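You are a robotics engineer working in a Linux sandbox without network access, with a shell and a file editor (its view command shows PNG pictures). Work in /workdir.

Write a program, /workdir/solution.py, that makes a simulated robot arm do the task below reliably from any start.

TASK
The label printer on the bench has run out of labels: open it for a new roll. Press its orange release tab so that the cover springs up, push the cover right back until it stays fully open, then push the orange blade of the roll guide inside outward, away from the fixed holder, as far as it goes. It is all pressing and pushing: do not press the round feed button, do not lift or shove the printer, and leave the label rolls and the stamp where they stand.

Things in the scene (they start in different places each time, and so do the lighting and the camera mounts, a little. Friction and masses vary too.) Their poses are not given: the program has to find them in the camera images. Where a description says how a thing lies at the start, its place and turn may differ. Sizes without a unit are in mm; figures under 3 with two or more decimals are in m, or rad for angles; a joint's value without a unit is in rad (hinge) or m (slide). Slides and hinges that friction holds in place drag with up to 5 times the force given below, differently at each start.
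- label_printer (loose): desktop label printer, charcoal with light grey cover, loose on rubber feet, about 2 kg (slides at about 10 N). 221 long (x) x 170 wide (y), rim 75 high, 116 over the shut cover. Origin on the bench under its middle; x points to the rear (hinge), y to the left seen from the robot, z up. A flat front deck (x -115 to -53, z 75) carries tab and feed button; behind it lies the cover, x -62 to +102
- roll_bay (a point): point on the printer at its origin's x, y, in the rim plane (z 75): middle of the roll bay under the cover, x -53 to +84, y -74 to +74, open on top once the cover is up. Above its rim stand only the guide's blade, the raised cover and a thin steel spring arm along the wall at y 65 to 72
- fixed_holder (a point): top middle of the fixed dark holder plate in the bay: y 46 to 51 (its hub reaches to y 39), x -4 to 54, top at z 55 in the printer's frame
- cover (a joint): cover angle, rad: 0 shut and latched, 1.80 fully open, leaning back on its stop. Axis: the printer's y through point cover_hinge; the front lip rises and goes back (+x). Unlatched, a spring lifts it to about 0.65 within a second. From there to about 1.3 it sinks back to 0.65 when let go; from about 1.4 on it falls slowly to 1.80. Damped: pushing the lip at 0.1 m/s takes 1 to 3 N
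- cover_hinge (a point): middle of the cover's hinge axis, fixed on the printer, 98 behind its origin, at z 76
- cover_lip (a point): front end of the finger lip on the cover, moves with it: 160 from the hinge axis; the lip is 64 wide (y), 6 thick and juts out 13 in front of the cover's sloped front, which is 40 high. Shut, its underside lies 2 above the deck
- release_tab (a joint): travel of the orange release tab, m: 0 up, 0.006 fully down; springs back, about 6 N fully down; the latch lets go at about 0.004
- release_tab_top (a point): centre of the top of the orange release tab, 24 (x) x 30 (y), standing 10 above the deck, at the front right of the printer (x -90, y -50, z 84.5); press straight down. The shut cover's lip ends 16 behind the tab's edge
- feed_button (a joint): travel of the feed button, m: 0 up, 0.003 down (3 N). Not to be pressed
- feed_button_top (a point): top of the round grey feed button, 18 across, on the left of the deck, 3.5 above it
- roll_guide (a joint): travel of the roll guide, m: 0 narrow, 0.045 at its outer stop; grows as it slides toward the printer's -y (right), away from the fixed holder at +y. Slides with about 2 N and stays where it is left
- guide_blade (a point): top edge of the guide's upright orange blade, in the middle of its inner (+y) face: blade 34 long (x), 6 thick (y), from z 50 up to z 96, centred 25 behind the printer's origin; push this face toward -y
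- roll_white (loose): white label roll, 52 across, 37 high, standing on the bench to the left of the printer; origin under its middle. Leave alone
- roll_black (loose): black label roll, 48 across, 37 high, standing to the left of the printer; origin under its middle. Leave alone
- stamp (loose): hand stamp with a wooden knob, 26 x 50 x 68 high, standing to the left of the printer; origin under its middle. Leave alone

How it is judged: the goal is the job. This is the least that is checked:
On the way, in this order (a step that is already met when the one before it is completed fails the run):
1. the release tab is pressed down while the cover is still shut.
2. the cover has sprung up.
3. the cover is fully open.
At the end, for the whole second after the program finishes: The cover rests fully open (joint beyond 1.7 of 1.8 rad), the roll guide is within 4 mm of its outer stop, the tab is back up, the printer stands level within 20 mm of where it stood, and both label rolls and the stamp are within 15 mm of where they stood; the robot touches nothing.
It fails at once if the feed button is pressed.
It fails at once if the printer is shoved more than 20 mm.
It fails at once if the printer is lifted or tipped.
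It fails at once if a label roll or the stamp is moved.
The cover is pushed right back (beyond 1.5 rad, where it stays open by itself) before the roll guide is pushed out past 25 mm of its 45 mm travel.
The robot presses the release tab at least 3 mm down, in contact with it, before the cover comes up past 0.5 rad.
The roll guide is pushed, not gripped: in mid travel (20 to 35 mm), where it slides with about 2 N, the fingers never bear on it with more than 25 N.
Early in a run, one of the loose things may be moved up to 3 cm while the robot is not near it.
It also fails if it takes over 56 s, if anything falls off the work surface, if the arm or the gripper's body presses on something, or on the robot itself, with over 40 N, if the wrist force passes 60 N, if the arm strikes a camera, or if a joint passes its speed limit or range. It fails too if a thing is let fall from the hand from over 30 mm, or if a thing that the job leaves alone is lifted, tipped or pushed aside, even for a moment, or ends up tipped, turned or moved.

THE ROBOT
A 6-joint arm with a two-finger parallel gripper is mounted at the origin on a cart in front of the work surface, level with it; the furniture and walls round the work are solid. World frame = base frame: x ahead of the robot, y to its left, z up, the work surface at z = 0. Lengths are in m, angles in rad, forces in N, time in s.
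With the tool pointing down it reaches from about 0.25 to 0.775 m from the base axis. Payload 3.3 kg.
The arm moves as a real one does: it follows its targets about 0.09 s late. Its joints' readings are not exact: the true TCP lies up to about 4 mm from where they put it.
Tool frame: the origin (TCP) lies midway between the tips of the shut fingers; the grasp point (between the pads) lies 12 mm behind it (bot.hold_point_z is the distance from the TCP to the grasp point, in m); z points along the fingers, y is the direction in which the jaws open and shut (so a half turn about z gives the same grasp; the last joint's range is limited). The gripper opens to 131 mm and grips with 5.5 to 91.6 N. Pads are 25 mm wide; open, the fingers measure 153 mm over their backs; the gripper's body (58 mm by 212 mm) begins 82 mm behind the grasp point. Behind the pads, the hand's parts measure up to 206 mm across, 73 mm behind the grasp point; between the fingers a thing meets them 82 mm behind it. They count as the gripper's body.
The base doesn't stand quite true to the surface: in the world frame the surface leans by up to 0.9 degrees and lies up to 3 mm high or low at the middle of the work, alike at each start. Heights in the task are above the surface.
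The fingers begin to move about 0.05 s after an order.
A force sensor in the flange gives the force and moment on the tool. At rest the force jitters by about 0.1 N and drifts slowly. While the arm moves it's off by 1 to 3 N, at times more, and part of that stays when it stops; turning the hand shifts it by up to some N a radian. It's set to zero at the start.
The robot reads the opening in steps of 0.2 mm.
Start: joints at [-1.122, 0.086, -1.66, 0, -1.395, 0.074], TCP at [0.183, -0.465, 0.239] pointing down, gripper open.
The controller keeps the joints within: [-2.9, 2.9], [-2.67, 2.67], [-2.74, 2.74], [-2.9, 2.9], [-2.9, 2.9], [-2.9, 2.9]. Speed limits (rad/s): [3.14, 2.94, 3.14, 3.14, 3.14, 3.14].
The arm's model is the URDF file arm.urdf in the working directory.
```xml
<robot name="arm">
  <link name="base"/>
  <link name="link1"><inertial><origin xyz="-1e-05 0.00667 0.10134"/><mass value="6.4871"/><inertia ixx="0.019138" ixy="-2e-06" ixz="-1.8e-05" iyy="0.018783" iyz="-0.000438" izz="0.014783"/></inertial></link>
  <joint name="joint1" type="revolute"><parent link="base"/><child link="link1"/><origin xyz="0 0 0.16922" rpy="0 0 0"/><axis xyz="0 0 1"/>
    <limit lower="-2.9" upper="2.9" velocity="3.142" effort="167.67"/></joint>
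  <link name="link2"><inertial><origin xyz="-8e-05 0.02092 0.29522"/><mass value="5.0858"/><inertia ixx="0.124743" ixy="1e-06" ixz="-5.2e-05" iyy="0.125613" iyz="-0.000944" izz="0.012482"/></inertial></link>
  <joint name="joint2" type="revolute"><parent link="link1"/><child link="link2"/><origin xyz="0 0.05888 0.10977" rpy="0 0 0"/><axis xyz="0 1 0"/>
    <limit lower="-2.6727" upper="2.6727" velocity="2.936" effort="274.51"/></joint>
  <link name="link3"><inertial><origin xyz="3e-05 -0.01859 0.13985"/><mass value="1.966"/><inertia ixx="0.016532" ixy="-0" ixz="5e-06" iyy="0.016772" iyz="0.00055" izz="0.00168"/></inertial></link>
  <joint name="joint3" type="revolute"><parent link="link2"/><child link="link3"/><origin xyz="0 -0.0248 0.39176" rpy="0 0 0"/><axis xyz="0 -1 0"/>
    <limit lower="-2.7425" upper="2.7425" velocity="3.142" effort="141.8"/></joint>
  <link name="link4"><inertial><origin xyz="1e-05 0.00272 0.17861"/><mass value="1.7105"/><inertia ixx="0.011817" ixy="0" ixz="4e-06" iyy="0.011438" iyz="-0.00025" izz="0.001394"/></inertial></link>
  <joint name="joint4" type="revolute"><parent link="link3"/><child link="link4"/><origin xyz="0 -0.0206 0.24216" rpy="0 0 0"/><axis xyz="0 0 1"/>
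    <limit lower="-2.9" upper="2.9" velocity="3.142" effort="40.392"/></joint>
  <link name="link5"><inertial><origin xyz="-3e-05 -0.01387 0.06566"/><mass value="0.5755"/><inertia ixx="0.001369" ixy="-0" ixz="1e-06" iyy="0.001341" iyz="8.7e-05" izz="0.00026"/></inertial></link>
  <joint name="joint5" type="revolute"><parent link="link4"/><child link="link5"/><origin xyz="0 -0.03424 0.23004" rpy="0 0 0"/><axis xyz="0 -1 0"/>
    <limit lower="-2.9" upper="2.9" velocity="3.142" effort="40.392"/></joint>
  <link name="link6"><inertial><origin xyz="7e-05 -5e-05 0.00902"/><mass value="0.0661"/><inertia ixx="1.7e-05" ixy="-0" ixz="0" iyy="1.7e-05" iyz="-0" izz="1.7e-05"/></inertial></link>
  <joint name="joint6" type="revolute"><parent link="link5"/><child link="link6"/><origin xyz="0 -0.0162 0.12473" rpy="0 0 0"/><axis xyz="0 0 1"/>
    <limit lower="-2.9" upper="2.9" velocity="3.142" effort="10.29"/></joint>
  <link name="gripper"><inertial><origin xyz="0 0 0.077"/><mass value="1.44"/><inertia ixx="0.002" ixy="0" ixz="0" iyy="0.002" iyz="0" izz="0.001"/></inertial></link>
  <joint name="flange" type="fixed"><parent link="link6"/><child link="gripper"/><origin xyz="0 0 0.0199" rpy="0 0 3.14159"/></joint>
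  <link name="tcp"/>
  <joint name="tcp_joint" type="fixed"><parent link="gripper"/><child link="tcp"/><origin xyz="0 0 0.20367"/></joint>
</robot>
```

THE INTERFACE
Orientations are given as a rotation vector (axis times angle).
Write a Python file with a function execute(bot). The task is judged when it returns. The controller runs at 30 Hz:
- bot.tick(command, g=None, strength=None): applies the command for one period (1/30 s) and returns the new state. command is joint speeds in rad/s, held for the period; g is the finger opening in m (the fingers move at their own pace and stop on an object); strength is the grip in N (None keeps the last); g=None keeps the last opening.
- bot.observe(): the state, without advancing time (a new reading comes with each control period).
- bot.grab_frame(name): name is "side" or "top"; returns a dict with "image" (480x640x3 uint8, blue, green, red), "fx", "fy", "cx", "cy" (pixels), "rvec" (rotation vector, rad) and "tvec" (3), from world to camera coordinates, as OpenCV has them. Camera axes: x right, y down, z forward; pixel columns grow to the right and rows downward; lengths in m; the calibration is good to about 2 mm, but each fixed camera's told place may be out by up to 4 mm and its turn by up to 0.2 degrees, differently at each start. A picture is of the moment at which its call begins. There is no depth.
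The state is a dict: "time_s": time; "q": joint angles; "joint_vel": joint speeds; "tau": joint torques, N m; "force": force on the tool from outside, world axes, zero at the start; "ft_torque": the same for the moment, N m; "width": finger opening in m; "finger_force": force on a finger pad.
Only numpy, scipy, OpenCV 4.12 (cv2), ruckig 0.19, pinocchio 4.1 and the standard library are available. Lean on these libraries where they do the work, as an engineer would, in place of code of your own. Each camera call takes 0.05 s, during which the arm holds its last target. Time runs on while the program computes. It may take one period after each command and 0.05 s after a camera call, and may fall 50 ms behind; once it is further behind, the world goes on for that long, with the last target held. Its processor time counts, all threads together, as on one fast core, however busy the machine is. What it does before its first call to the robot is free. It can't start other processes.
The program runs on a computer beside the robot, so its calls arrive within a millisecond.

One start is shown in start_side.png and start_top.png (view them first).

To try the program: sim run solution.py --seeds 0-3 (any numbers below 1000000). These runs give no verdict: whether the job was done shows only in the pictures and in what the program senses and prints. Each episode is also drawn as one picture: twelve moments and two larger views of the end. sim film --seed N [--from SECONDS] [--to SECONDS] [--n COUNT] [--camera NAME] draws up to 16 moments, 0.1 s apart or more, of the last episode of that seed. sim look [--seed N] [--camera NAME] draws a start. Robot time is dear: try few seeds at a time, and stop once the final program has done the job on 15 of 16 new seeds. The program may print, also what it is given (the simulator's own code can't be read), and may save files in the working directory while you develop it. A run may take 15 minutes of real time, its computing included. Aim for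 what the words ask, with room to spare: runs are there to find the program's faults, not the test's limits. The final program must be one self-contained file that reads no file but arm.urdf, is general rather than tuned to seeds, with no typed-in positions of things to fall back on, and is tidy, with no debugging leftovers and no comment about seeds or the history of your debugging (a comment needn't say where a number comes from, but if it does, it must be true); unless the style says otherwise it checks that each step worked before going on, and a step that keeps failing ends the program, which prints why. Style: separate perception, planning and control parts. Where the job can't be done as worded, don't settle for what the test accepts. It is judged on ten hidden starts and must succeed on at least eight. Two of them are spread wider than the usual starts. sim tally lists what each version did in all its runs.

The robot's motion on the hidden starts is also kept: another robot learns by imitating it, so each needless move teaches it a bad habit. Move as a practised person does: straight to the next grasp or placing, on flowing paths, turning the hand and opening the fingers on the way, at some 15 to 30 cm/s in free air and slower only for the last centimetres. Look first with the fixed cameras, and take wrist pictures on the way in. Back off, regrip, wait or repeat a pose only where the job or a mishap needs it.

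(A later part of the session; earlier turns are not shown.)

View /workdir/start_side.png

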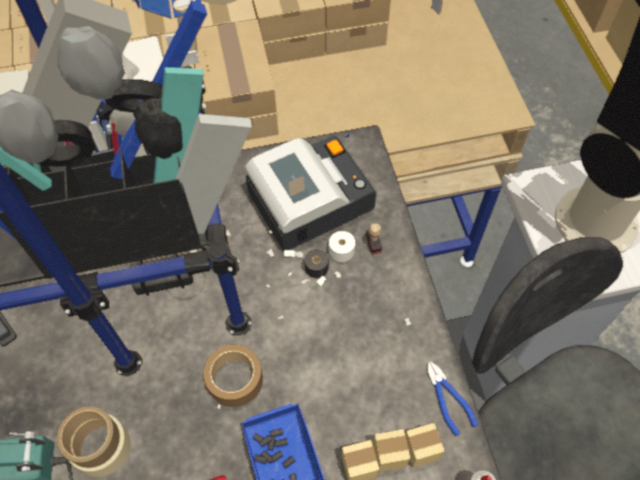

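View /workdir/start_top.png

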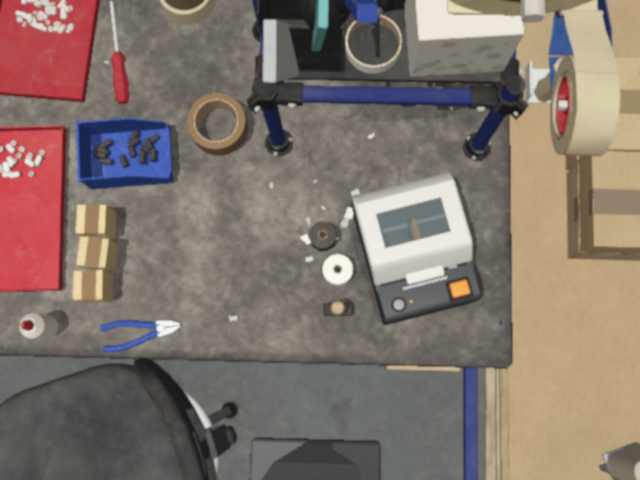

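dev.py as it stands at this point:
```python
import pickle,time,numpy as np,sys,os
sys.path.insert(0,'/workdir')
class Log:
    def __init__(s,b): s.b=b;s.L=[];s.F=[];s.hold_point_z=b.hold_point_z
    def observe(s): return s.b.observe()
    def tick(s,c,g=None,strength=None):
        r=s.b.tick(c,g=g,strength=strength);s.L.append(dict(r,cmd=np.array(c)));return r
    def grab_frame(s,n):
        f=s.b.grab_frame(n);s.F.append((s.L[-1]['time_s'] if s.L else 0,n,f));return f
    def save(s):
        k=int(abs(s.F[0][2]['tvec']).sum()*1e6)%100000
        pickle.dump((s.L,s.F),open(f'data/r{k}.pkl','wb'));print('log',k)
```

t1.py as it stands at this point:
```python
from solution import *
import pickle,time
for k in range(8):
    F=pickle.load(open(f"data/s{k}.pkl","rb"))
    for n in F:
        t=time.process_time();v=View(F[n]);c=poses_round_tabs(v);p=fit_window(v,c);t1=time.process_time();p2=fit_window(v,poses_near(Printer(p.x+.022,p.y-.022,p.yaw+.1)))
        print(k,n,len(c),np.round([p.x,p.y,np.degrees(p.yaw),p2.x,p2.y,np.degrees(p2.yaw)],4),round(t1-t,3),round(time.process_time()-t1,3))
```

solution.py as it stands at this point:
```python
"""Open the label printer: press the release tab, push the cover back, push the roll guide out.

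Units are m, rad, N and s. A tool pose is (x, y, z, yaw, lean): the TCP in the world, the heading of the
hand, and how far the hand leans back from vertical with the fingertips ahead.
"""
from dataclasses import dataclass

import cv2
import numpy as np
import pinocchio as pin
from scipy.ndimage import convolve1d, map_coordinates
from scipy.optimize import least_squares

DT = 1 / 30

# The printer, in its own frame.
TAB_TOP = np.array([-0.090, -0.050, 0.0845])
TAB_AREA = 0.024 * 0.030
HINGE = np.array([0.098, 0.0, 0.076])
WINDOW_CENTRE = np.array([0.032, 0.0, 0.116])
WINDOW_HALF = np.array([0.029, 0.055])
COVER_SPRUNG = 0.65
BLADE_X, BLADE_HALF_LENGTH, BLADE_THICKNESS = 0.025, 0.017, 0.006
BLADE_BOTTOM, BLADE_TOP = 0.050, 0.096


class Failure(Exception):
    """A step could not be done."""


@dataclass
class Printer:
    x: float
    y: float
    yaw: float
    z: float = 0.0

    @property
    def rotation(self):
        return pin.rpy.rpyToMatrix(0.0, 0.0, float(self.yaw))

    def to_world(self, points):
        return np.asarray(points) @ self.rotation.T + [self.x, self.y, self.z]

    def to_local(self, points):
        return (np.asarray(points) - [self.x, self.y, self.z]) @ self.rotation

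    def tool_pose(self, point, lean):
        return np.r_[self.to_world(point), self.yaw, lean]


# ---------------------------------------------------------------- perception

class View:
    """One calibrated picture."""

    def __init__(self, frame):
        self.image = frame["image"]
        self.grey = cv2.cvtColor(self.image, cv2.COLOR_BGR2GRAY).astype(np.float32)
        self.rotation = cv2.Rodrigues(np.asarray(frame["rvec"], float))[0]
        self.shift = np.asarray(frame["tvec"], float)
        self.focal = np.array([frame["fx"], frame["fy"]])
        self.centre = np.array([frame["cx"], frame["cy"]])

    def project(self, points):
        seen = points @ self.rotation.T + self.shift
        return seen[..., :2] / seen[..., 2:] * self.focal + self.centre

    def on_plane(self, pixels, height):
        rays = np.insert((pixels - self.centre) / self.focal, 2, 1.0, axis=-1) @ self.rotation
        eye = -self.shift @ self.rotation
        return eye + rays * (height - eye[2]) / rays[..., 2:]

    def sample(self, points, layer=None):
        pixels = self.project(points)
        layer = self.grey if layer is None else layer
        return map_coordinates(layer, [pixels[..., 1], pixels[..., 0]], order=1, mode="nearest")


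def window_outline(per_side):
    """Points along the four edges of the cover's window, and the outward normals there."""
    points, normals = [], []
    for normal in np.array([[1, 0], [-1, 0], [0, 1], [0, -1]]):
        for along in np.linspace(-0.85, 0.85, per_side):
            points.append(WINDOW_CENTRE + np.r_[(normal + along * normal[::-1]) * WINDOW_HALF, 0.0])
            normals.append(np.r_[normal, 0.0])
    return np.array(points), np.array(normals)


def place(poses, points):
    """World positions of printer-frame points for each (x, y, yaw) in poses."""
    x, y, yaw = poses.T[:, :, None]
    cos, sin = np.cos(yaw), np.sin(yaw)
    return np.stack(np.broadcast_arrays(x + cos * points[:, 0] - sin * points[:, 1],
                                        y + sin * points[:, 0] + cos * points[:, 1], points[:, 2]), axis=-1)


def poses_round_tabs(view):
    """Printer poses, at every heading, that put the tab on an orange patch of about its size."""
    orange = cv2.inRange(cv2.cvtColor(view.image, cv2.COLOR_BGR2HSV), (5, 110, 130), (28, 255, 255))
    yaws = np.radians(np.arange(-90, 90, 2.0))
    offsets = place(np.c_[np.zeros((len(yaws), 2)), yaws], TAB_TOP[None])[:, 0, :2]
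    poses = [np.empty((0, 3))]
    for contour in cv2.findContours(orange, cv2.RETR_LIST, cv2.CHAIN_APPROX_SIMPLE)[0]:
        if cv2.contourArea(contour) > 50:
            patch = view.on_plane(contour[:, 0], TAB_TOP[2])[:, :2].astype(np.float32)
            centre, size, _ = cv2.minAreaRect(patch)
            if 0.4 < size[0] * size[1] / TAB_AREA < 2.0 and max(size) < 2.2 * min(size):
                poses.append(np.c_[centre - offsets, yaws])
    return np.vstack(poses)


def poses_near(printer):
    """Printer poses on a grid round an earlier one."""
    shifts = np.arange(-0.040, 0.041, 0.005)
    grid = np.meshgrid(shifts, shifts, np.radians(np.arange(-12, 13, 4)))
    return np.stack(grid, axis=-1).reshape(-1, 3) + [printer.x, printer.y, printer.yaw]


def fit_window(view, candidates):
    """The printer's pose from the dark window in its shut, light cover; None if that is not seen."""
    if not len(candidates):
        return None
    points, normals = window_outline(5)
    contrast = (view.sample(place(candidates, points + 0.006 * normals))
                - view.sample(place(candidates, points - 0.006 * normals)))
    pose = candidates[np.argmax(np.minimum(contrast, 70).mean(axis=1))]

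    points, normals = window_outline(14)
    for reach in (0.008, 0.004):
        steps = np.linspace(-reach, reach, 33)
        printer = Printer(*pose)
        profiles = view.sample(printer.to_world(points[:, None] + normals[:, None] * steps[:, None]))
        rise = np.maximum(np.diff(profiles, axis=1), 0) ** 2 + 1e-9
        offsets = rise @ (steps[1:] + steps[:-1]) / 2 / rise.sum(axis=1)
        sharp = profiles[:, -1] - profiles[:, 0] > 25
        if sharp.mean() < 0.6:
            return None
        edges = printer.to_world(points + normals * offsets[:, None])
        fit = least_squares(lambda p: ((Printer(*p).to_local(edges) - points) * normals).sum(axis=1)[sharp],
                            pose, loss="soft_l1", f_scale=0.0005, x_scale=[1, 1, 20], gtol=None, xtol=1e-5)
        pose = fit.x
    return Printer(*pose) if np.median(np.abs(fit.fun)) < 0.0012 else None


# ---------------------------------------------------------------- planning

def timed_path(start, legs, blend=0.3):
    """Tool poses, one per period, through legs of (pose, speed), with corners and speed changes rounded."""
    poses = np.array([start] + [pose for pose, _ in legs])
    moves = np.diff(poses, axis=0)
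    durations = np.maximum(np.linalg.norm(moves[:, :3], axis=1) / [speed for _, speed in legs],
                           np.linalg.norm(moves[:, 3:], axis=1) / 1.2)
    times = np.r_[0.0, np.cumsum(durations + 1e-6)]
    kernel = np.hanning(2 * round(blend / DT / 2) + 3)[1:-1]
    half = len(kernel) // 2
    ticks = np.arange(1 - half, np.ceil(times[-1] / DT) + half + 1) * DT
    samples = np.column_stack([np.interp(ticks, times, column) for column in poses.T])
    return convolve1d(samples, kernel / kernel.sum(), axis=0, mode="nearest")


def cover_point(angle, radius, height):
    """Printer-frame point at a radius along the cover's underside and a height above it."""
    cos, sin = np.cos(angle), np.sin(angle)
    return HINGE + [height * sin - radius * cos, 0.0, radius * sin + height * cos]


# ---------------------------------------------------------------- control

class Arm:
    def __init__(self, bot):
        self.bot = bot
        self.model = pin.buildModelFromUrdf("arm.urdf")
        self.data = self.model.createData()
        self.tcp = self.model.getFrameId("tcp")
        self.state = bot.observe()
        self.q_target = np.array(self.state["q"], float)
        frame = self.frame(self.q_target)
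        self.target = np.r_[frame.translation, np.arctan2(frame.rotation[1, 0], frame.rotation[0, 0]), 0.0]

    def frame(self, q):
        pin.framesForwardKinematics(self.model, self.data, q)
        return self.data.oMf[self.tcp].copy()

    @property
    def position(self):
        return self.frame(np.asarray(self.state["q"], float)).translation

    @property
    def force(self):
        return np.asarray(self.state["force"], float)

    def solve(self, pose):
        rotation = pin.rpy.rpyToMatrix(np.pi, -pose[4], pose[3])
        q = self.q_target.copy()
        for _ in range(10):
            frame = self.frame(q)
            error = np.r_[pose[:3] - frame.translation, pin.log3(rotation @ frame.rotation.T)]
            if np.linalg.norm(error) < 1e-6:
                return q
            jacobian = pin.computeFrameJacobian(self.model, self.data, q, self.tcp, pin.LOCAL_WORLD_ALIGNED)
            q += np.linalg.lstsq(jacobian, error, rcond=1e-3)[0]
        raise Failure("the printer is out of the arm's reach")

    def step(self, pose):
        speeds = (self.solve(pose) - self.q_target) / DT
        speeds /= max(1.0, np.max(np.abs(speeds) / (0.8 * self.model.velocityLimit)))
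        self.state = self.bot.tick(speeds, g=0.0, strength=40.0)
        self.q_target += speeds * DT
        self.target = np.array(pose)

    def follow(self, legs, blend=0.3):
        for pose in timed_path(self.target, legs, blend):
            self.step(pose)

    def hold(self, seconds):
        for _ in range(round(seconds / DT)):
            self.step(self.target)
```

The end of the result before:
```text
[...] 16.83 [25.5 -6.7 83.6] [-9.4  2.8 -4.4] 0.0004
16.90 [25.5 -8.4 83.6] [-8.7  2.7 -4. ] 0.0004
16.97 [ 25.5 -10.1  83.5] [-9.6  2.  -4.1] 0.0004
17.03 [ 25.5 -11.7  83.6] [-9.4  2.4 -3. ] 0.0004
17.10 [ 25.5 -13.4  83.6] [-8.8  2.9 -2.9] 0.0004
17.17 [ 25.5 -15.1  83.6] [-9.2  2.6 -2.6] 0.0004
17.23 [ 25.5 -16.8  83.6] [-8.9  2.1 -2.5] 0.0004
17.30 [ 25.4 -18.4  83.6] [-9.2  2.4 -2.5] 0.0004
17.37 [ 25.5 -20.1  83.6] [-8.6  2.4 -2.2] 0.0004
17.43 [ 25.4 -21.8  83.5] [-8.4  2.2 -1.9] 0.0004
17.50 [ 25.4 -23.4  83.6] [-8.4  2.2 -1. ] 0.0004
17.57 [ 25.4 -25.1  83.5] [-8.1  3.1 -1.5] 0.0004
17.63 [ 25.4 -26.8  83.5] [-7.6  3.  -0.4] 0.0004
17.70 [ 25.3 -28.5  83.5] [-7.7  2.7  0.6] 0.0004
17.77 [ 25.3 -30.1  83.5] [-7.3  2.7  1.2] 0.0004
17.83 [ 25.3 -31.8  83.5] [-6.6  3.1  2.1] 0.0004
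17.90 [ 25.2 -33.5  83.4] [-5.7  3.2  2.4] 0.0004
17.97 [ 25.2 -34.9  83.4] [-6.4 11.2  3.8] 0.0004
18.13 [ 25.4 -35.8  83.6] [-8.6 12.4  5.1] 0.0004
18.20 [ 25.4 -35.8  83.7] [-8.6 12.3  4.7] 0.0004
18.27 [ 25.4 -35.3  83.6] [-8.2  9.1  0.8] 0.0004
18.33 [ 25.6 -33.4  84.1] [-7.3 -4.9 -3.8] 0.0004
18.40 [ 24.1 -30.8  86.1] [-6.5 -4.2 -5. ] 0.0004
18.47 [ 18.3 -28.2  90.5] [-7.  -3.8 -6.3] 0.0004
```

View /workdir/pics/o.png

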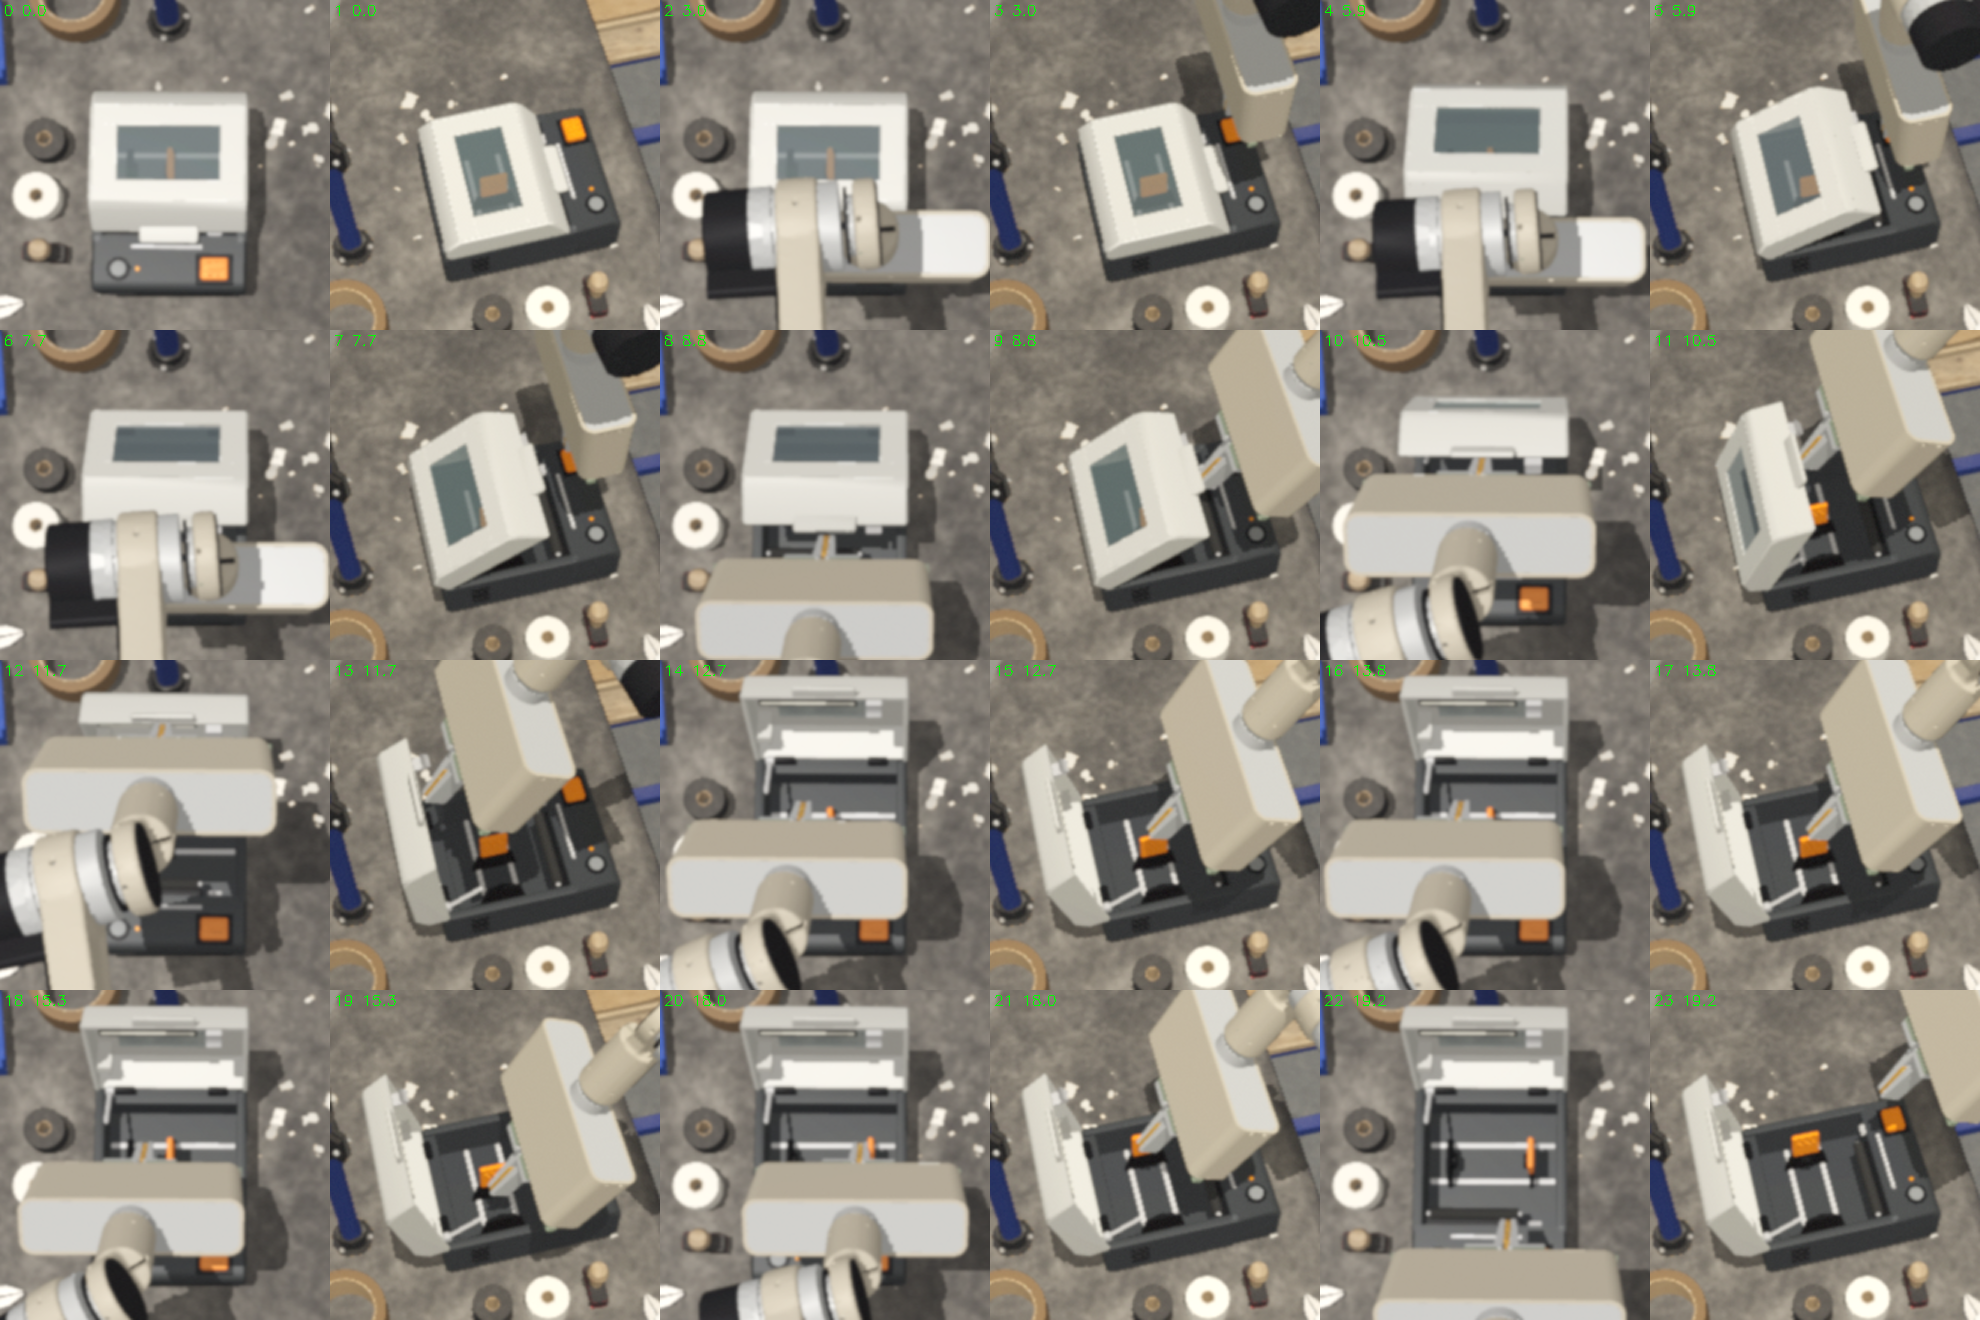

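```bash
cd /workdir; cp solution.py v0.py; python3 - <<'E'
s=open('v0.py').read()
perc=s[s.index('# ---------------------------------------------------------------- perception'):s.index('# ---------------------------------------------------------------- planning')]
head='''"""Open the label printer: press the release tab, push the cover back, push the roll guide out.

All of it is done with the tips of the shut fingers. Units are m, rad, N and s. A tool pose is
(x, y, z, yaw, lean): the TCP in the world, the heading of the hand, and how far the hand leans back
from vertical with the fingertips ahead.
"""
from collections import deque
from dataclasses import dataclass

import cv2
import numpy as np
import pinocchio as pin
from scipy.ndimage import map_coordinates
from scipy.optimize import least_squares

DT = 1 / 30
ATTEMPTS = 3

# The printer, in its own frame. Places on the cover are (radius along its underside, height above that).
TAB_TOP = np.array([-0.090, -0.050, 0.0845])
TAB_AREA = 0.024 * 0.030
TAB_TRAVEL = 0.006
HINGE = np.array([0.098, 0.0, 0.076])
WINDOW_CENTRE = np.array([0.032, 0.0, 0.116])
WINDOW_HALF = np.array([0.029, 0.055])
COVER_BROW = (0.122, 0.040)     # where the cover's sloped front meets its top
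COVER_SPRUNG = 0.5              # beyond this angle the cover has sprung up
COVER_STAYS = 1.5               # beyond this angle it falls to its stop by itself
BLADE_X, BLADE_TOP, BLADE_THICKNESS = 0.025, 0.096, 0.006
BLADE_AT_STOP = -0.050          # y of the blade's inner face with the guide at its outer stop

# The tips of the shut fingers.
TIP_HALF_WIDTH = 0.0125
TIP_HALF_THICKNESS = 0.012


class Failure(Exception):
    """A step could not be done."""


@dataclass
class Printer:
    x: float
    y: float
    yaw: float
    z: float = 0.0

    @property
    def rotation(self):
        return pin.rpy.rpyToMatrix(0.0, 0.0, float(self.yaw))

    def to_world(self, points):
        return np.asarray(points) @ self.rotation.T + [self.x, self.y, self.z]

    def to_local(self, points):
        return (np.asarray(points) - [self.x, self.y, self.z]) @ self.rotation

    def tool_pose(self, point, lean=0.0):
        return np.r_[self.to_world(point), self.yaw, lean]


def on_cover(angle, radius, height, y=0.0):
    """Printer-frame position of a place on the cover at a cover angle; the arguments broadcast."""
    cos, sin = np.cos(angle), np.sin(angle)
    return HINGE + np.stack(np.broadcast_arrays(height * sin - radius * cos, y, radius * sin + height * cos), -1)


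'''
perc=perc.replace('def poses_near(printer)','def poses_near(pose)').replace('[printer.x, printer.y, printer.yaw]','pose')
perc=perc.replace('return Printer(*pose) if','return pose if').replace("The printer's pose from the dark","The printer's (x, y, yaw) from the dark")
perc+='''def best_angle(view, printer, angles, light, dark):
    """The cover angle whose light and dark sample points contrast most; None if none do."""
    contrast = view.sample(printer.to_world(light)) - view.sample(printer.to_world(dark))
    score = np.clip(contrast, -80, 80).mean(axis=1)
    if score.max() < 25:
        return None
    best = np.argmax(score)
    peak = (score > 0.9 * score[best]) & (np.abs(angles - angles[best]) < 0.12)
    return angles[peak].mean()


def low_cover_angle(view, printer):
    """The angle of a shut or sprung cover, from the outline of its window."""
    angles = np.arange(0.0, 0.95, 0.02)
    points, normals = window_outline(7)

    def swung(places):
        return on_cover(angles[:, None], HINGE[0] - places[:, 0], places[:, 2] - HINGE[2], places[:, 1])

    return best_angle(view, printer, angles, swung(points + 0.004 * normals), swung(points - 0.004 * normals))


def high_cover_angle(view, printer):
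    """The angle of a raised cover seen from above, from the far edge of its outline."""
    angles = np.arange(1.2, 1.95, 0.01)
    brow = on_cover(angles[:, None], *COVER_BROW, np.linspace(-0.07, 0.07, 21))
    return best_angle(view, printer, angles, brow - [0.005, 0, 0], brow + [0.005, 0, 0])


def blade_face(view, printer):
    """y of the blade's inner face, from its far top edge as seen from the printer's left; None if not seen."""
    ys = np.arange(-0.072, 0.020, 0.0005)
    grid = np.stack(np.broadcast_arrays(BLADE_X + np.linspace(-0.009, 0.009, 7), ys[:, None], BLADE_TOP), -1)
    orange = view.image[..., 2].astype(np.float32) - view.image[..., 0]
    profile = np.median(view.sample(printer.to_world(grid), orange), axis=1)
    low, high = np.percentile(profile, [20, 95])
    if high - low < 20:
        return None
    return ys[np.argmax(profile > (low + high) / 2)] + BLADE_THICKNESS


class Eyes:
    """Keeps the printer's pose as each camera sees it, so that a camera's own mounting error cancels
    when it measures the cover or the guide. The arm works to the mean of the poses."""

    def __init__(self, bot):
        self.bot = bot
        self.poses = {}
        self.blade = None

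    def view(self, camera):
        return View(self.bot.grab_frame(camera))

    def printer(self):
        return Printer(*np.mean(list(self.poses.values()), axis=0))

    def find_printer(self):
        for _ in range(ATTEMPTS):
            views = {}
            for camera in ("side", "top"):
                views[camera] = self.view(camera)
                self.poses[camera] = fit_window(views[camera], poses_round_tabs(views[camera]))
            side, top = self.poses["side"], self.poses["top"]
            if side is not None and top is not None and np.all(np.abs(side - top) < [0.02, 0.02, 0.05]):
                self.blade = blade_face(views["side"], Printer(*side))
                if self.blade is not None:
                    return self.printer()
        raise Failure("the cameras do not both show the shut printer and its guide")

    def track_printer(self):
        """The shut printer's present pose, from the side camera, which the arm does not block."""
        for _ in range(ATTEMPTS):
            pose = fit_window(self.view("side"), poses_near(self.poses["side"]))
            if pose is not None:
                shift = pose - self.poses["side"]
                self.poses = {camera: old + shift for camera, old in self.poses.items()}
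                return self.printer()
        raise Failure("the printer is no longer in sight")

    def cover_has_sprung(self):
        angle = low_cover_angle(self.view("side"), Printer(*self.poses["side"]))
        return angle is not None and angle > COVER_SPRUNG

    def cover_is_back(self):
        angle = high_cover_angle(self.view("top"), Printer(*self.poses["top"]))
        return angle is not None and angle > COVER_STAYS

    def guide_is_out(self):
        self.blade = blade_face(self.view("side"), Printer(*self.poses["side"]))
        if self.blade is None:
            raise Failure("the guide's blade is no longer in sight")
        return self.blade < BLADE_AT_STOP + 0.0025


'''
rest='''# ---------------------------------------------------------------- planning
# A plan is a list of legs, each (tool pose to go to, speed). The arm rounds the corners.

FAST, BRISK, CAREFUL = 0.28, 0.20, 0.13
PRESS_SPEED, SLIDE_SPEED, STOP_SPEED = 0.025, 0.05, 0.009
BAY_LEAN = np.radians(25)
TAB_AIM = TAB_TOP + [-0.002, -0.001, 0.0]       # a little away from the lip
TAB_HOVER = TAB_AIM + [0.0, 0.0, 0.040]         # higher than the shut cover
BAY_ENTRY_GAP = 0.016
BAY_X, BAY_Z = BLADE_X + 0.003, 0.084
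SLIDE_DIP = 0.08    # the finger sinks as it pushes, so its friction holds the printer down on its feet


def plan_approach(printer, start):
    hover = printer.tool_pose(TAB_HOVER)
    near = hover + (start - hover) * 0.05 / np.linalg.norm((start - hover)[:3])
    return [(near + [0, 0, 0.012, 0, 0], FAST), (hover, 0.16)]


def plan_descent(printer):
    """Down to just above the tab, arriving at the pressing speed."""
    return [(printer.tool_pose(TAB_AIM + [0, 0, 0.014]), CAREFUL),
            (printer.tool_pose(TAB_AIM + [0, 0, 0.005]), PRESS_SPEED)]


def plan_rise(printer):
    """Off the tab, staying in front of the cover whether it has sprung or not."""
    return [(printer.tool_pose(TAB_AIM + [0, 0, 0.018]), 0.08),
            (printer.tool_pose([-0.076, -0.034, 0.116], np.radians(8)), CAREFUL)]


def plan_cover_push(printer):
    """In under the lip and along its arc, ending short of the cover's stop. The hand leans back more and
    more, which keeps it clear of the cover and of what stands behind the printer."""
    legs = []
    for angle, lean in zip(np.linspace(0.52, 1.66, 20), np.radians(np.linspace(24, 40, 20))):
        leading_edge = TIP_HALF_WIDTH * np.array([np.cos(lean), 0.0, np.sin(lean)])
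        legs.append((printer.tool_pose(on_cover(angle, 0.150, 0.0) - leading_edge, lean), CAREFUL))
    return legs


def plan_cover_retry(printer):
    """Back to the front of the printer, outside the sweep of a sinking cover."""
    return [(printer.tool_pose(on_cover(angle, 0.195, 0.0), BAY_LEAN), BRISK)
            for angle in np.linspace(1.4, 0.35, 8)]


def plan_bay_entry(printer, blade):
    """Down beside the blade's inner face, turning toward it at the sliding speed."""
    y = blade + TIP_HALF_THICKNESS + BAY_ENTRY_GAP
    return [(printer.tool_pose([BAY_X + 0.008, y + 0.006, BLADE_TOP + 0.020], BAY_LEAN), BRISK),
            (printer.tool_pose([BAY_X, y + 0.006, BAY_Z + 0.004], BAY_LEAN), CAREFUL),
            (printer.tool_pose([BAY_X, y - 0.010, BAY_Z], BAY_LEAN), SLIDE_SPEED)]


def plan_withdrawal(printer, position):
    """Off the blade, then up and toward the robot until the side camera can see it."""
    x, y, z = printer.to_local(position)
    return [(printer.tool_pose([x, y + 0.008, z + 0.004], BAY_LEAN), 0.08),
            (printer.tool_pose([-0.025, y + 0.012, 0.150], BAY_LEAN), BRISK)]


def sliding_contact(trace):
    """From (travel, force) samples of a push: the travel at which the force steps up, and the size of the step."""
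    travel, force = np.array(trace).T
    before = np.arange(1, len(force))
    sums = np.cumsum(force - force.mean())[:-1]
    split = before[np.argmin(sums / np.sqrt(before * (len(force) - before)))]
    return (travel[split - 1] + travel[split]) / 2, np.median(force[split:]) - np.median(force[:split])


# ---------------------------------------------------------------- control

class Arm:
    """Cartesian control. A reference runs along straight legs and the target is its moving average,
    so legs, and plans given one after another, flow into each other."""

    TURN_RATE = 1.0
    BUMP_FORCE = 20.0
    WEIGHTS = np.hanning(13)[1:-1] / np.hanning(13).sum()

    def __init__(self, bot):
        self.bot = bot
        self.model = pin.buildModelFromUrdf("arm.urdf")
        self.data = self.model.createData()
        self.tcp = self.model.getFrameId("tcp")
        self.state = bot.observe()
        self.forces = deque([self.force], maxlen=20)
        self.q_target = np.array(self.state["q"], float)
        frame = self.frame(self.q_target)
        self.target = np.r_[frame.translation, np.arctan2(frame.rotation[1, 0], frame.rotation[0, 0]), 0.0]
        self.reference = deque([self.target] * len(self.WEIGHTS), maxlen=len(self.WEIGHTS))

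    def frame(self, q):
        pin.framesForwardKinematics(self.model, self.data, q)
        return self.data.oMf[self.tcp].copy()

    @property
    def position(self):
        return self.frame(np.asarray(self.state["q"], float)).translation

    @property
    def force(self):
        return np.asarray(self.state["force"], float)

    def recent_force(self, periods):
        """The sensor's zero wanders as the hand moves and turns, so forces are taken relative to this."""
        return np.median(list(self.forces)[-periods:], axis=0)

    def solve(self, pose):
        rotation = pin.rpy.rpyToMatrix(np.pi, -pose[4], pose[3])
        q = self.q_target.copy()
        for _ in range(10):
            frame = self.frame(q)
            error = np.r_[pose[:3] - frame.translation, pin.log3(rotation @ frame.rotation.T)]
            if np.linalg.norm(error) < 1e-6 and np.all(np.abs(q) < self.model.upperPositionLimit - 0.03):
                return q
            jacobian = pin.computeFrameJacobian(self.model, self.data, q, self.tcp, pin.LOCAL_WORLD_ALIGNED)
            q += np.linalg.lstsq(jacobian, error, rcond=1e-3)[0]
        raise Failure("the path leaves the arm's reach")

    def send(self, pose):
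        speeds = (self.solve(pose) - self.q_target) / DT
        speeds /= max(1.0, np.max(np.abs(speeds) / (0.8 * self.model.velocityLimit)))
        self.state = self.bot.tick(speeds, g=0.0, strength=40.0)
        self.q_target += speeds * DT
        self.target = pose
        self.forces.append(self.force)

    def nudge(self, shift):
        """Moves the target for one period without smoothing, for moves steered by force."""
        self.send(self.target + np.r_[shift, 0.0, 0.0])
        self.reference.extend([self.target] * len(self.WEIGHTS))

    def halt(self):
        """Takes the target back to where the arm is, which ends any pushing."""
        self.nudge(self.position - self.target[:3])

    def advance(self, pose):
        self.reference.append(pose)
        self.send(self.WEIGHTS @ np.array(self.reference))
        if np.linalg.norm(self.force - self.recent_force(20)) > self.BUMP_FORCE:
            self.halt()
            raise Failure("the hand ran into something")

    def follow(self, legs):
        """Returns as the reference reaches the last pose, with the arm still under way."""
        poses = np.array([self.reference[-1]] + [pose for pose, _ in legs])
        moves = np.diff(poses, axis=0)
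        durations = np.maximum(np.linalg.norm(moves[:, :3], axis=1) / [speed for _, speed in legs],
                               np.linalg.norm(moves[:, 3:], axis=1) / self.TURN_RATE)
        times = np.r_[0.0, np.cumsum(durations)]
        for time in np.linspace(0.0, times[-1], max(1, round(times[-1] / DT)) + 1)[1:]:
            self.advance(np.array([np.interp(time, times, column) for column in poses.T]))

    def settle(self, periods=len(WEIGHTS)):
        for _ in range(periods):
            self.advance(self.reference[-1])


def press_until_stop(arm, printer):
    """Presses straight down, ever slower as the tab's spring builds up. True once the tab's stop is felt."""
    zero = arm.recent_force(3)[2]
    while printer.to_local(arm.target[:3])[2] > TAB_TOP[2] - TAB_TRAVEL - 0.012:
        force = arm.force[2] - zero
        if force > 8.5:
            return True
        arm.nudge([0.0, 0.0, -np.interp(force, [1.0, 3.5], [PRESS_SPEED, STOP_SPEED]) * DT])
    return False


def slide_until_stop(arm, printer, blade):
    """Pushes the blade outward to its stop. The stop is looked for one stroke on from the first touch and
    felt as a rise over the sliding force. A stiff guide drags nearly as hard as the printer's feet hold,
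    so then the push is not carried on much beyond that place."""
    outward = -printer.rotation[:, 1]
    direction = outward - [0.0, 0.0, SLIDE_DIP]
    stroke = blade - BLADE_AT_STOP
    seen_touch = -(blade + TIP_HALF_THICKNESS)
    zero = arm.recent_force(4)
    trace = []

    def feel():
        trace.append((-printer.to_local(arm.position)[1], (zero - arm.force) @ outward))
        return trace[-1]

    travel, force = feel()
    while travel < seen_touch + stroke - 0.018 and force < 16.0:
        arm.nudge(direction * SLIDE_SPEED * DT)
        travel, force = feel()

    stop, drag, level = seen_touch + stroke, 0.0, 11.0
    if stroke > 0.030 and len(trace) > 8:
        touch, drag = sliding_contact(trace)
        level = np.median([sample[1] for sample in trace[-5:]])
        if drag > 1.5 and abs(touch - seen_touch) < 0.012:
            stop = touch + stroke
    while force < level + 2.5 and travel < stop + (0.002 if drag > 5.0 else 0.010):
        arm.nudge(direction * np.interp(stop - travel, [0.005, 0.014], [STOP_SPEED, SLIDE_SPEED]) * DT)
        travel, force = feel()


# ---------------------------------------------------------------- the job

def release_cover(arm, eyes):
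    """Presses the tab. Returns the printer's pose, with its height as felt at the tab's stop."""
    printer = eyes.find_printer()
    arm.follow(plan_approach(printer, arm.target))
    for _ in range(ATTEMPTS):
        printer = eyes.track_printer()
        hover = printer.tool_pose(TAB_HOVER)
        if np.linalg.norm((hover - arm.reference[-1])[:3]) > 0.003:
            arm.follow([(hover, CAREFUL)])
        arm.follow(plan_descent(printer))
        if press_until_stop(arm, printer):
            printer.z = arm.position[2] - (TAB_TOP[2] - TAB_TRAVEL)
        arm.halt()
        arm.follow(plan_rise(printer))
        for _ in range(8):
            if eyes.cover_has_sprung():
                return printer
            arm.settle(3)
        arm.follow([(hover, CAREFUL)])
    raise Failure("the cover does not spring up when the tab is pressed")


def push_cover_back(arm, eyes, printer):
    for _ in range(ATTEMPTS):
        arm.follow(plan_cover_push(printer))
        arm.settle(9)
        for _ in range(4):
            if eyes.cover_is_back():
                return
            arm.settle(3)
        arm.follow(plan_cover_retry(printer))
    raise Failure("the cover does not stay open")


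def push_guide_out(arm, eyes, printer):
    for _ in range(ATTEMPTS):
        arm.follow(plan_bay_entry(printer, eyes.blade))
        slide_until_stop(arm, printer, eyes.blade)
        arm.halt()
        arm.follow(plan_withdrawal(printer, arm.position))
        arm.settle()
        if eyes.guide_is_out():
            return
    raise Failure("the guide does not reach its outer stop")


def execute(bot):
    arm, eyes = Arm(bot), Eyes(bot)
    try:
        printer = release_cover(arm, eyes)
        push_cover_back(arm, eyes, printer)
        push_guide_out(arm, eyes, printer)
        if not eyes.cover_is_back():
            raise Failure("the cover is no longer open")
        print("Done: the cover is open and the roll guide is at its outer stop.")
    except Failure as reason:
        print(f"Stopped: {reason}.")
'''
open('solution.py','w').write(head+perc+rest)
E
cat > t1.py <<'E'
from solution import *
import pickle,time
for k in range(8):
    F=pickle.load(open(f"data/s{k}.pkl","rb"));P={}
    for n in F: v=View(F[n]);P[n]=(v,Printer(*fit_window(v,poses_round_tabs(v))))
    print(k,blade_face(*P['side']),blade_face(*P['top']),low_cover_angle(*P['side']),high_cover_angle(*P['top']))
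L,F=pickle.load(open('data/r15657.pkl','rb'));P={}
for i,(t,n,f) in enumerate(F):
    v=View(f)
    if i<2:P[n]=Printer(*fit_window(v,poses_round_tabs(v)))
    print(i,n,(high_cover_angle(v,P[n]) if n=='top' else low_cover_angle(v,P[n])),blade_face(v,P[n]))
E
python3 t1.py
```

```text
0 -0.0009999999999999367 -0.06599999999999999 0.04 None
1 0.0035000000000000673 -0.06599999999999999 0.05000000000000001 None
2 -0.005499999999999941 -0.06599999999999999 0.03 None
3 0.0035000000000000673 6.418476861114186e-17 0.04 None
4 -0.003999999999999939 -0.006499999999999942 0.03 None
5 -0.00499999999999994 -0.005999999999999941 0.04 None
6 -0.0029999999999999385 -0.00449999999999994 0.03 None
7 0.0015000000000000655 -0.0009999999999999367 0.03 None
0 top None 6.418476861114186e-17
1 side 0.04 0.0035000000000000673
2 top None 6.418476861114186e-17
3 side 0.04 0.0035000000000000673
4 top None None
5 side 0.44000000000000006 0.003000000000000067
6 top 1.205 None
7 side 0.63 None
8 top 1.205 None
9 side 0.63 None
10 top 1.255 None
11 side None 0.0025000000000000664
12 top 1.5900000000000003 -0.0014999999999999371
13 side 0.81 0.0035000000000000673
14 top 1.7800000000000005 None
15 side None 0.009000000000000072
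16 top 1.7800000000000005 None
17 side None 0.010500000000000074
18 top 1.7800000000000005 6.418476861114186e-17
19 side None 0.0025000000000000664
20 top 1.7800000000000005 -0.04399999999999998
21 side None -0.04399999999999998
22 top 1.7800000000000005 -0.043499999999999976
23 side None -0.042499999999999975
```

```bash
cd /workdir; sed -i 's/^BLADE_AT_STOP = -0.050 /BLADE_AT_STOP = -0.043 /' solution.py
cat > e2.py <<'E'
import sys;sys.path.insert(0,'/workdir')
from dev import *
import solution as S
np.set_printoptions(suppress=True,precision=4,linewidth=200)
def execute(b):
    b=Log(b)
    def wrap(n):
        f=getattr(S,n)
        def g(*a):
            r=f(*a);print(f"{b.L[-1]['time_s'] if b.L else 0:.2f}",n,None if r is None else np.round(r,4));return r
        setattr(S,n,g)
    for n in 'fit_window low_cover_angle high_cover_angle blade_face sliding_contact press_until_stop'.split(): wrap(n)
    f=S.slide_until_stop
    def g(arm,P,bl):
        z=arm.recent_force(4);f(arm,P,bl);print('  end',P.to_local(arm.position),((arm.force-z)@P.rotation).round(1),'z',round(P.z,4))
    S.slide_until_stop=g
    try: S.execute(b)
    finally: b.grab_frame('top');b.grab_frame('side');b.save()
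E
sim run e2.py --seeds 1-4
```

```text
seed 1: stopped at 3.62 s: the program stopped with an error, or used up its computing time (3.62 s)
  peaks (forces smoothed over 0.04 s; joint_speed as a share of its limit): {'wrist_N': 15.94, 'joint_speed': 0.2}
  printed:
    Traceback (most recent call last):
      File "/workdir/e2.py", line 17, in execute
        try: S.execute(b)
             ~~~~~~~~~^^^
      File "/workdir/solution.py", line 509, in execute
        printer = release_cover(arm, eyes)
      File "/workdir/solution.py", line 470, in release_cover
        if press_until_stop(arm, printer):
           ~~~~~~~~~~~~~~~~^^^^^^^^^^^^^^
      File "/workdir/e2.py", line 10, in g
        r=f(*a);print(f"{b.L[-1]['time_s'] if b.L else 0:.2f}",n,None if r is None else np.round(r,4));return r
                                                                                        ~~~~~~~~^^^^^
    numpy._core._exceptions._UFuncOutputCastingError: Cannot cast ufunc 'multiply' output from dtype('float64') to dtype('bool') with casting rule 'same_kind'
    0.00 fit_window [ 0.5711 -0.0991 -0.2029]
    0.00 fit_window [ 0.5685 -0.0936 -0.2001]
    0.00 blade_face -0.005
    1.87 fit_window [ 0.5711 -0.0991 -0.2028]
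    log 50871
seed 2: stopped at 3.85 s: the program stopped with an error, or used up its computing time (3.85 s)
  peaks (forces smoothed over 0.04 s; joint_speed as a share of its limit): {'wrist_N': 18.15, 'joint_speed': 0.23}
  printed:
    Traceback (most recent call last):
      File "/workdir/e2.py", line 17, in execute
        try: S.execute(b)
             ~~~~~~~~~^^^
      File "/workdir/solution.py", line 509, in execute
        printer = release_cover(arm, eyes)
      File "/workdir/solution.py", line 470, in release_cover
        if press_until_stop(arm, printer):
           ~~~~~~~~~~~~~~~~^^^^^^^^^^^^^^
      File "/workdir/e2.py", line 10, in g
        r=f(*a);print(f"{b.L[-1]['time_s'] if b.L else 0:.2f}",n,None if r is None else np.round(r,4));return r
                                                                                        ~~~~~~~~^^^^^
    numpy._core._exceptions._UFuncOutputCastingError: Cannot cast ufunc 'multiply' output from dtype('float64') to dtype('bool') with casting rule 'same_kind'
    0.00 fit_window [ 0.5221  0.0078 -0.0676]
    0.00 fit_window [ 0.5185  0.0002 -0.0704]
    0.00 blade_face -0.001
    2.03 fit_window [ 0.5221  0.0078 -0.0674]
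    log 82129
seed 3: stopped at 3.88 s: the program stopped with an error, or used up its computing time (3.88 s)
  peaks (forces smoothed over 0.04 s; joint_speed as a share of its limit): {'wrist_N': 18.04, 'joint_speed': 0.22}
  printed:
    Traceback (most recent call last):
      File "/workdir/e2.py", line 17, in execute
        try: S.execute(b)
             ~~~~~~~~~^^^
      File "/workdir/solution.py", line 509, in execute
        printer = release_cover(arm, eyes)
      File "/workdir/solution.py", line 470, in release_cover
        if press_until_stop(arm, printer):
           ~~~~~~~~~~~~~~~~^^^^^^^^^^^^^^
      File "/workdir/e2.py", line 10, in g
        r=f(*a);print(f"{b.L[-1]['time_s'] if b.L else 0:.2f}",n,None if r is None else np.round(r,4));return r
                                                                                        ~~~~~~~~^^^^^
    numpy._core._exceptions._UFuncOutputCastingError: Cannot cast ufunc 'multiply' output from dtype('float64') to dtype('bool') with casting rule 'same_kind'
    0.00 fit_window [0.5257 0.02   0.2315]
    0.00 fit_window [0.5253 0.0173 0.2394]
    0.00 blade_face 0.0035
    2.03 fit_window [0.5257 0.02   0.2316]
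    log 29952
seed 4: stopped at 3.58 s: the program stopped with an error, or used up its computing time (3.58 s)
  peaks (forces smoothed over 0.04 s; joint_speed as a share of its limit): {'wrist_N': 17.11, 'joint_speed': 0.2}
  printed:
    Traceback (most recent call last):
      File "/workdir/e2.py", line 17, in execute
        try: S.execute(b)
             ~~~~~~~~~^^^
      File "/workdir/solution.py", line 509, in execute
        printer = release_cover(arm, eyes)
      File "/workdir/solution.py", line 470, in release_cover
        if press_until_stop(arm, printer):
           ~~~~~~~~~~~~~~~~^^^^^^^^^^^^^^
      File "/workdir/e2.py", line 10, in g
        r=f(*a);print(f"{b.L[-1]['time_s'] if b.L else 0:.2f}",n,None if r is None else np.round(r,4));return r
                                                                                        ~~~~~~~~^^^^^
    numpy._core._exceptions._UFuncOutputCastingError: Cannot cast ufunc 'multiply' output from dtype('float64') to dtype('bool') with casting rule 'same_kind'
    0.00 fit_window [ 0.53   -0.0707  0.1772]
    0.00 fit_window [ 0.5242 -0.071   0.1726]
    0.00 blade_face -0.005
    1.80 fit_window [ 0.53   -0.0707  0.1773]
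    log 39523
seed 1 drawn, picture: /workdir/pics/film_13_1.png
seed 2 drawn, picture: /workdir/pics/film_13_2.png
seed 3 drawn, picture: /workdir/pics/film_13_3.png
seed 4 drawn, picture: /workdir/pics/film_13_4.png
4 run
```

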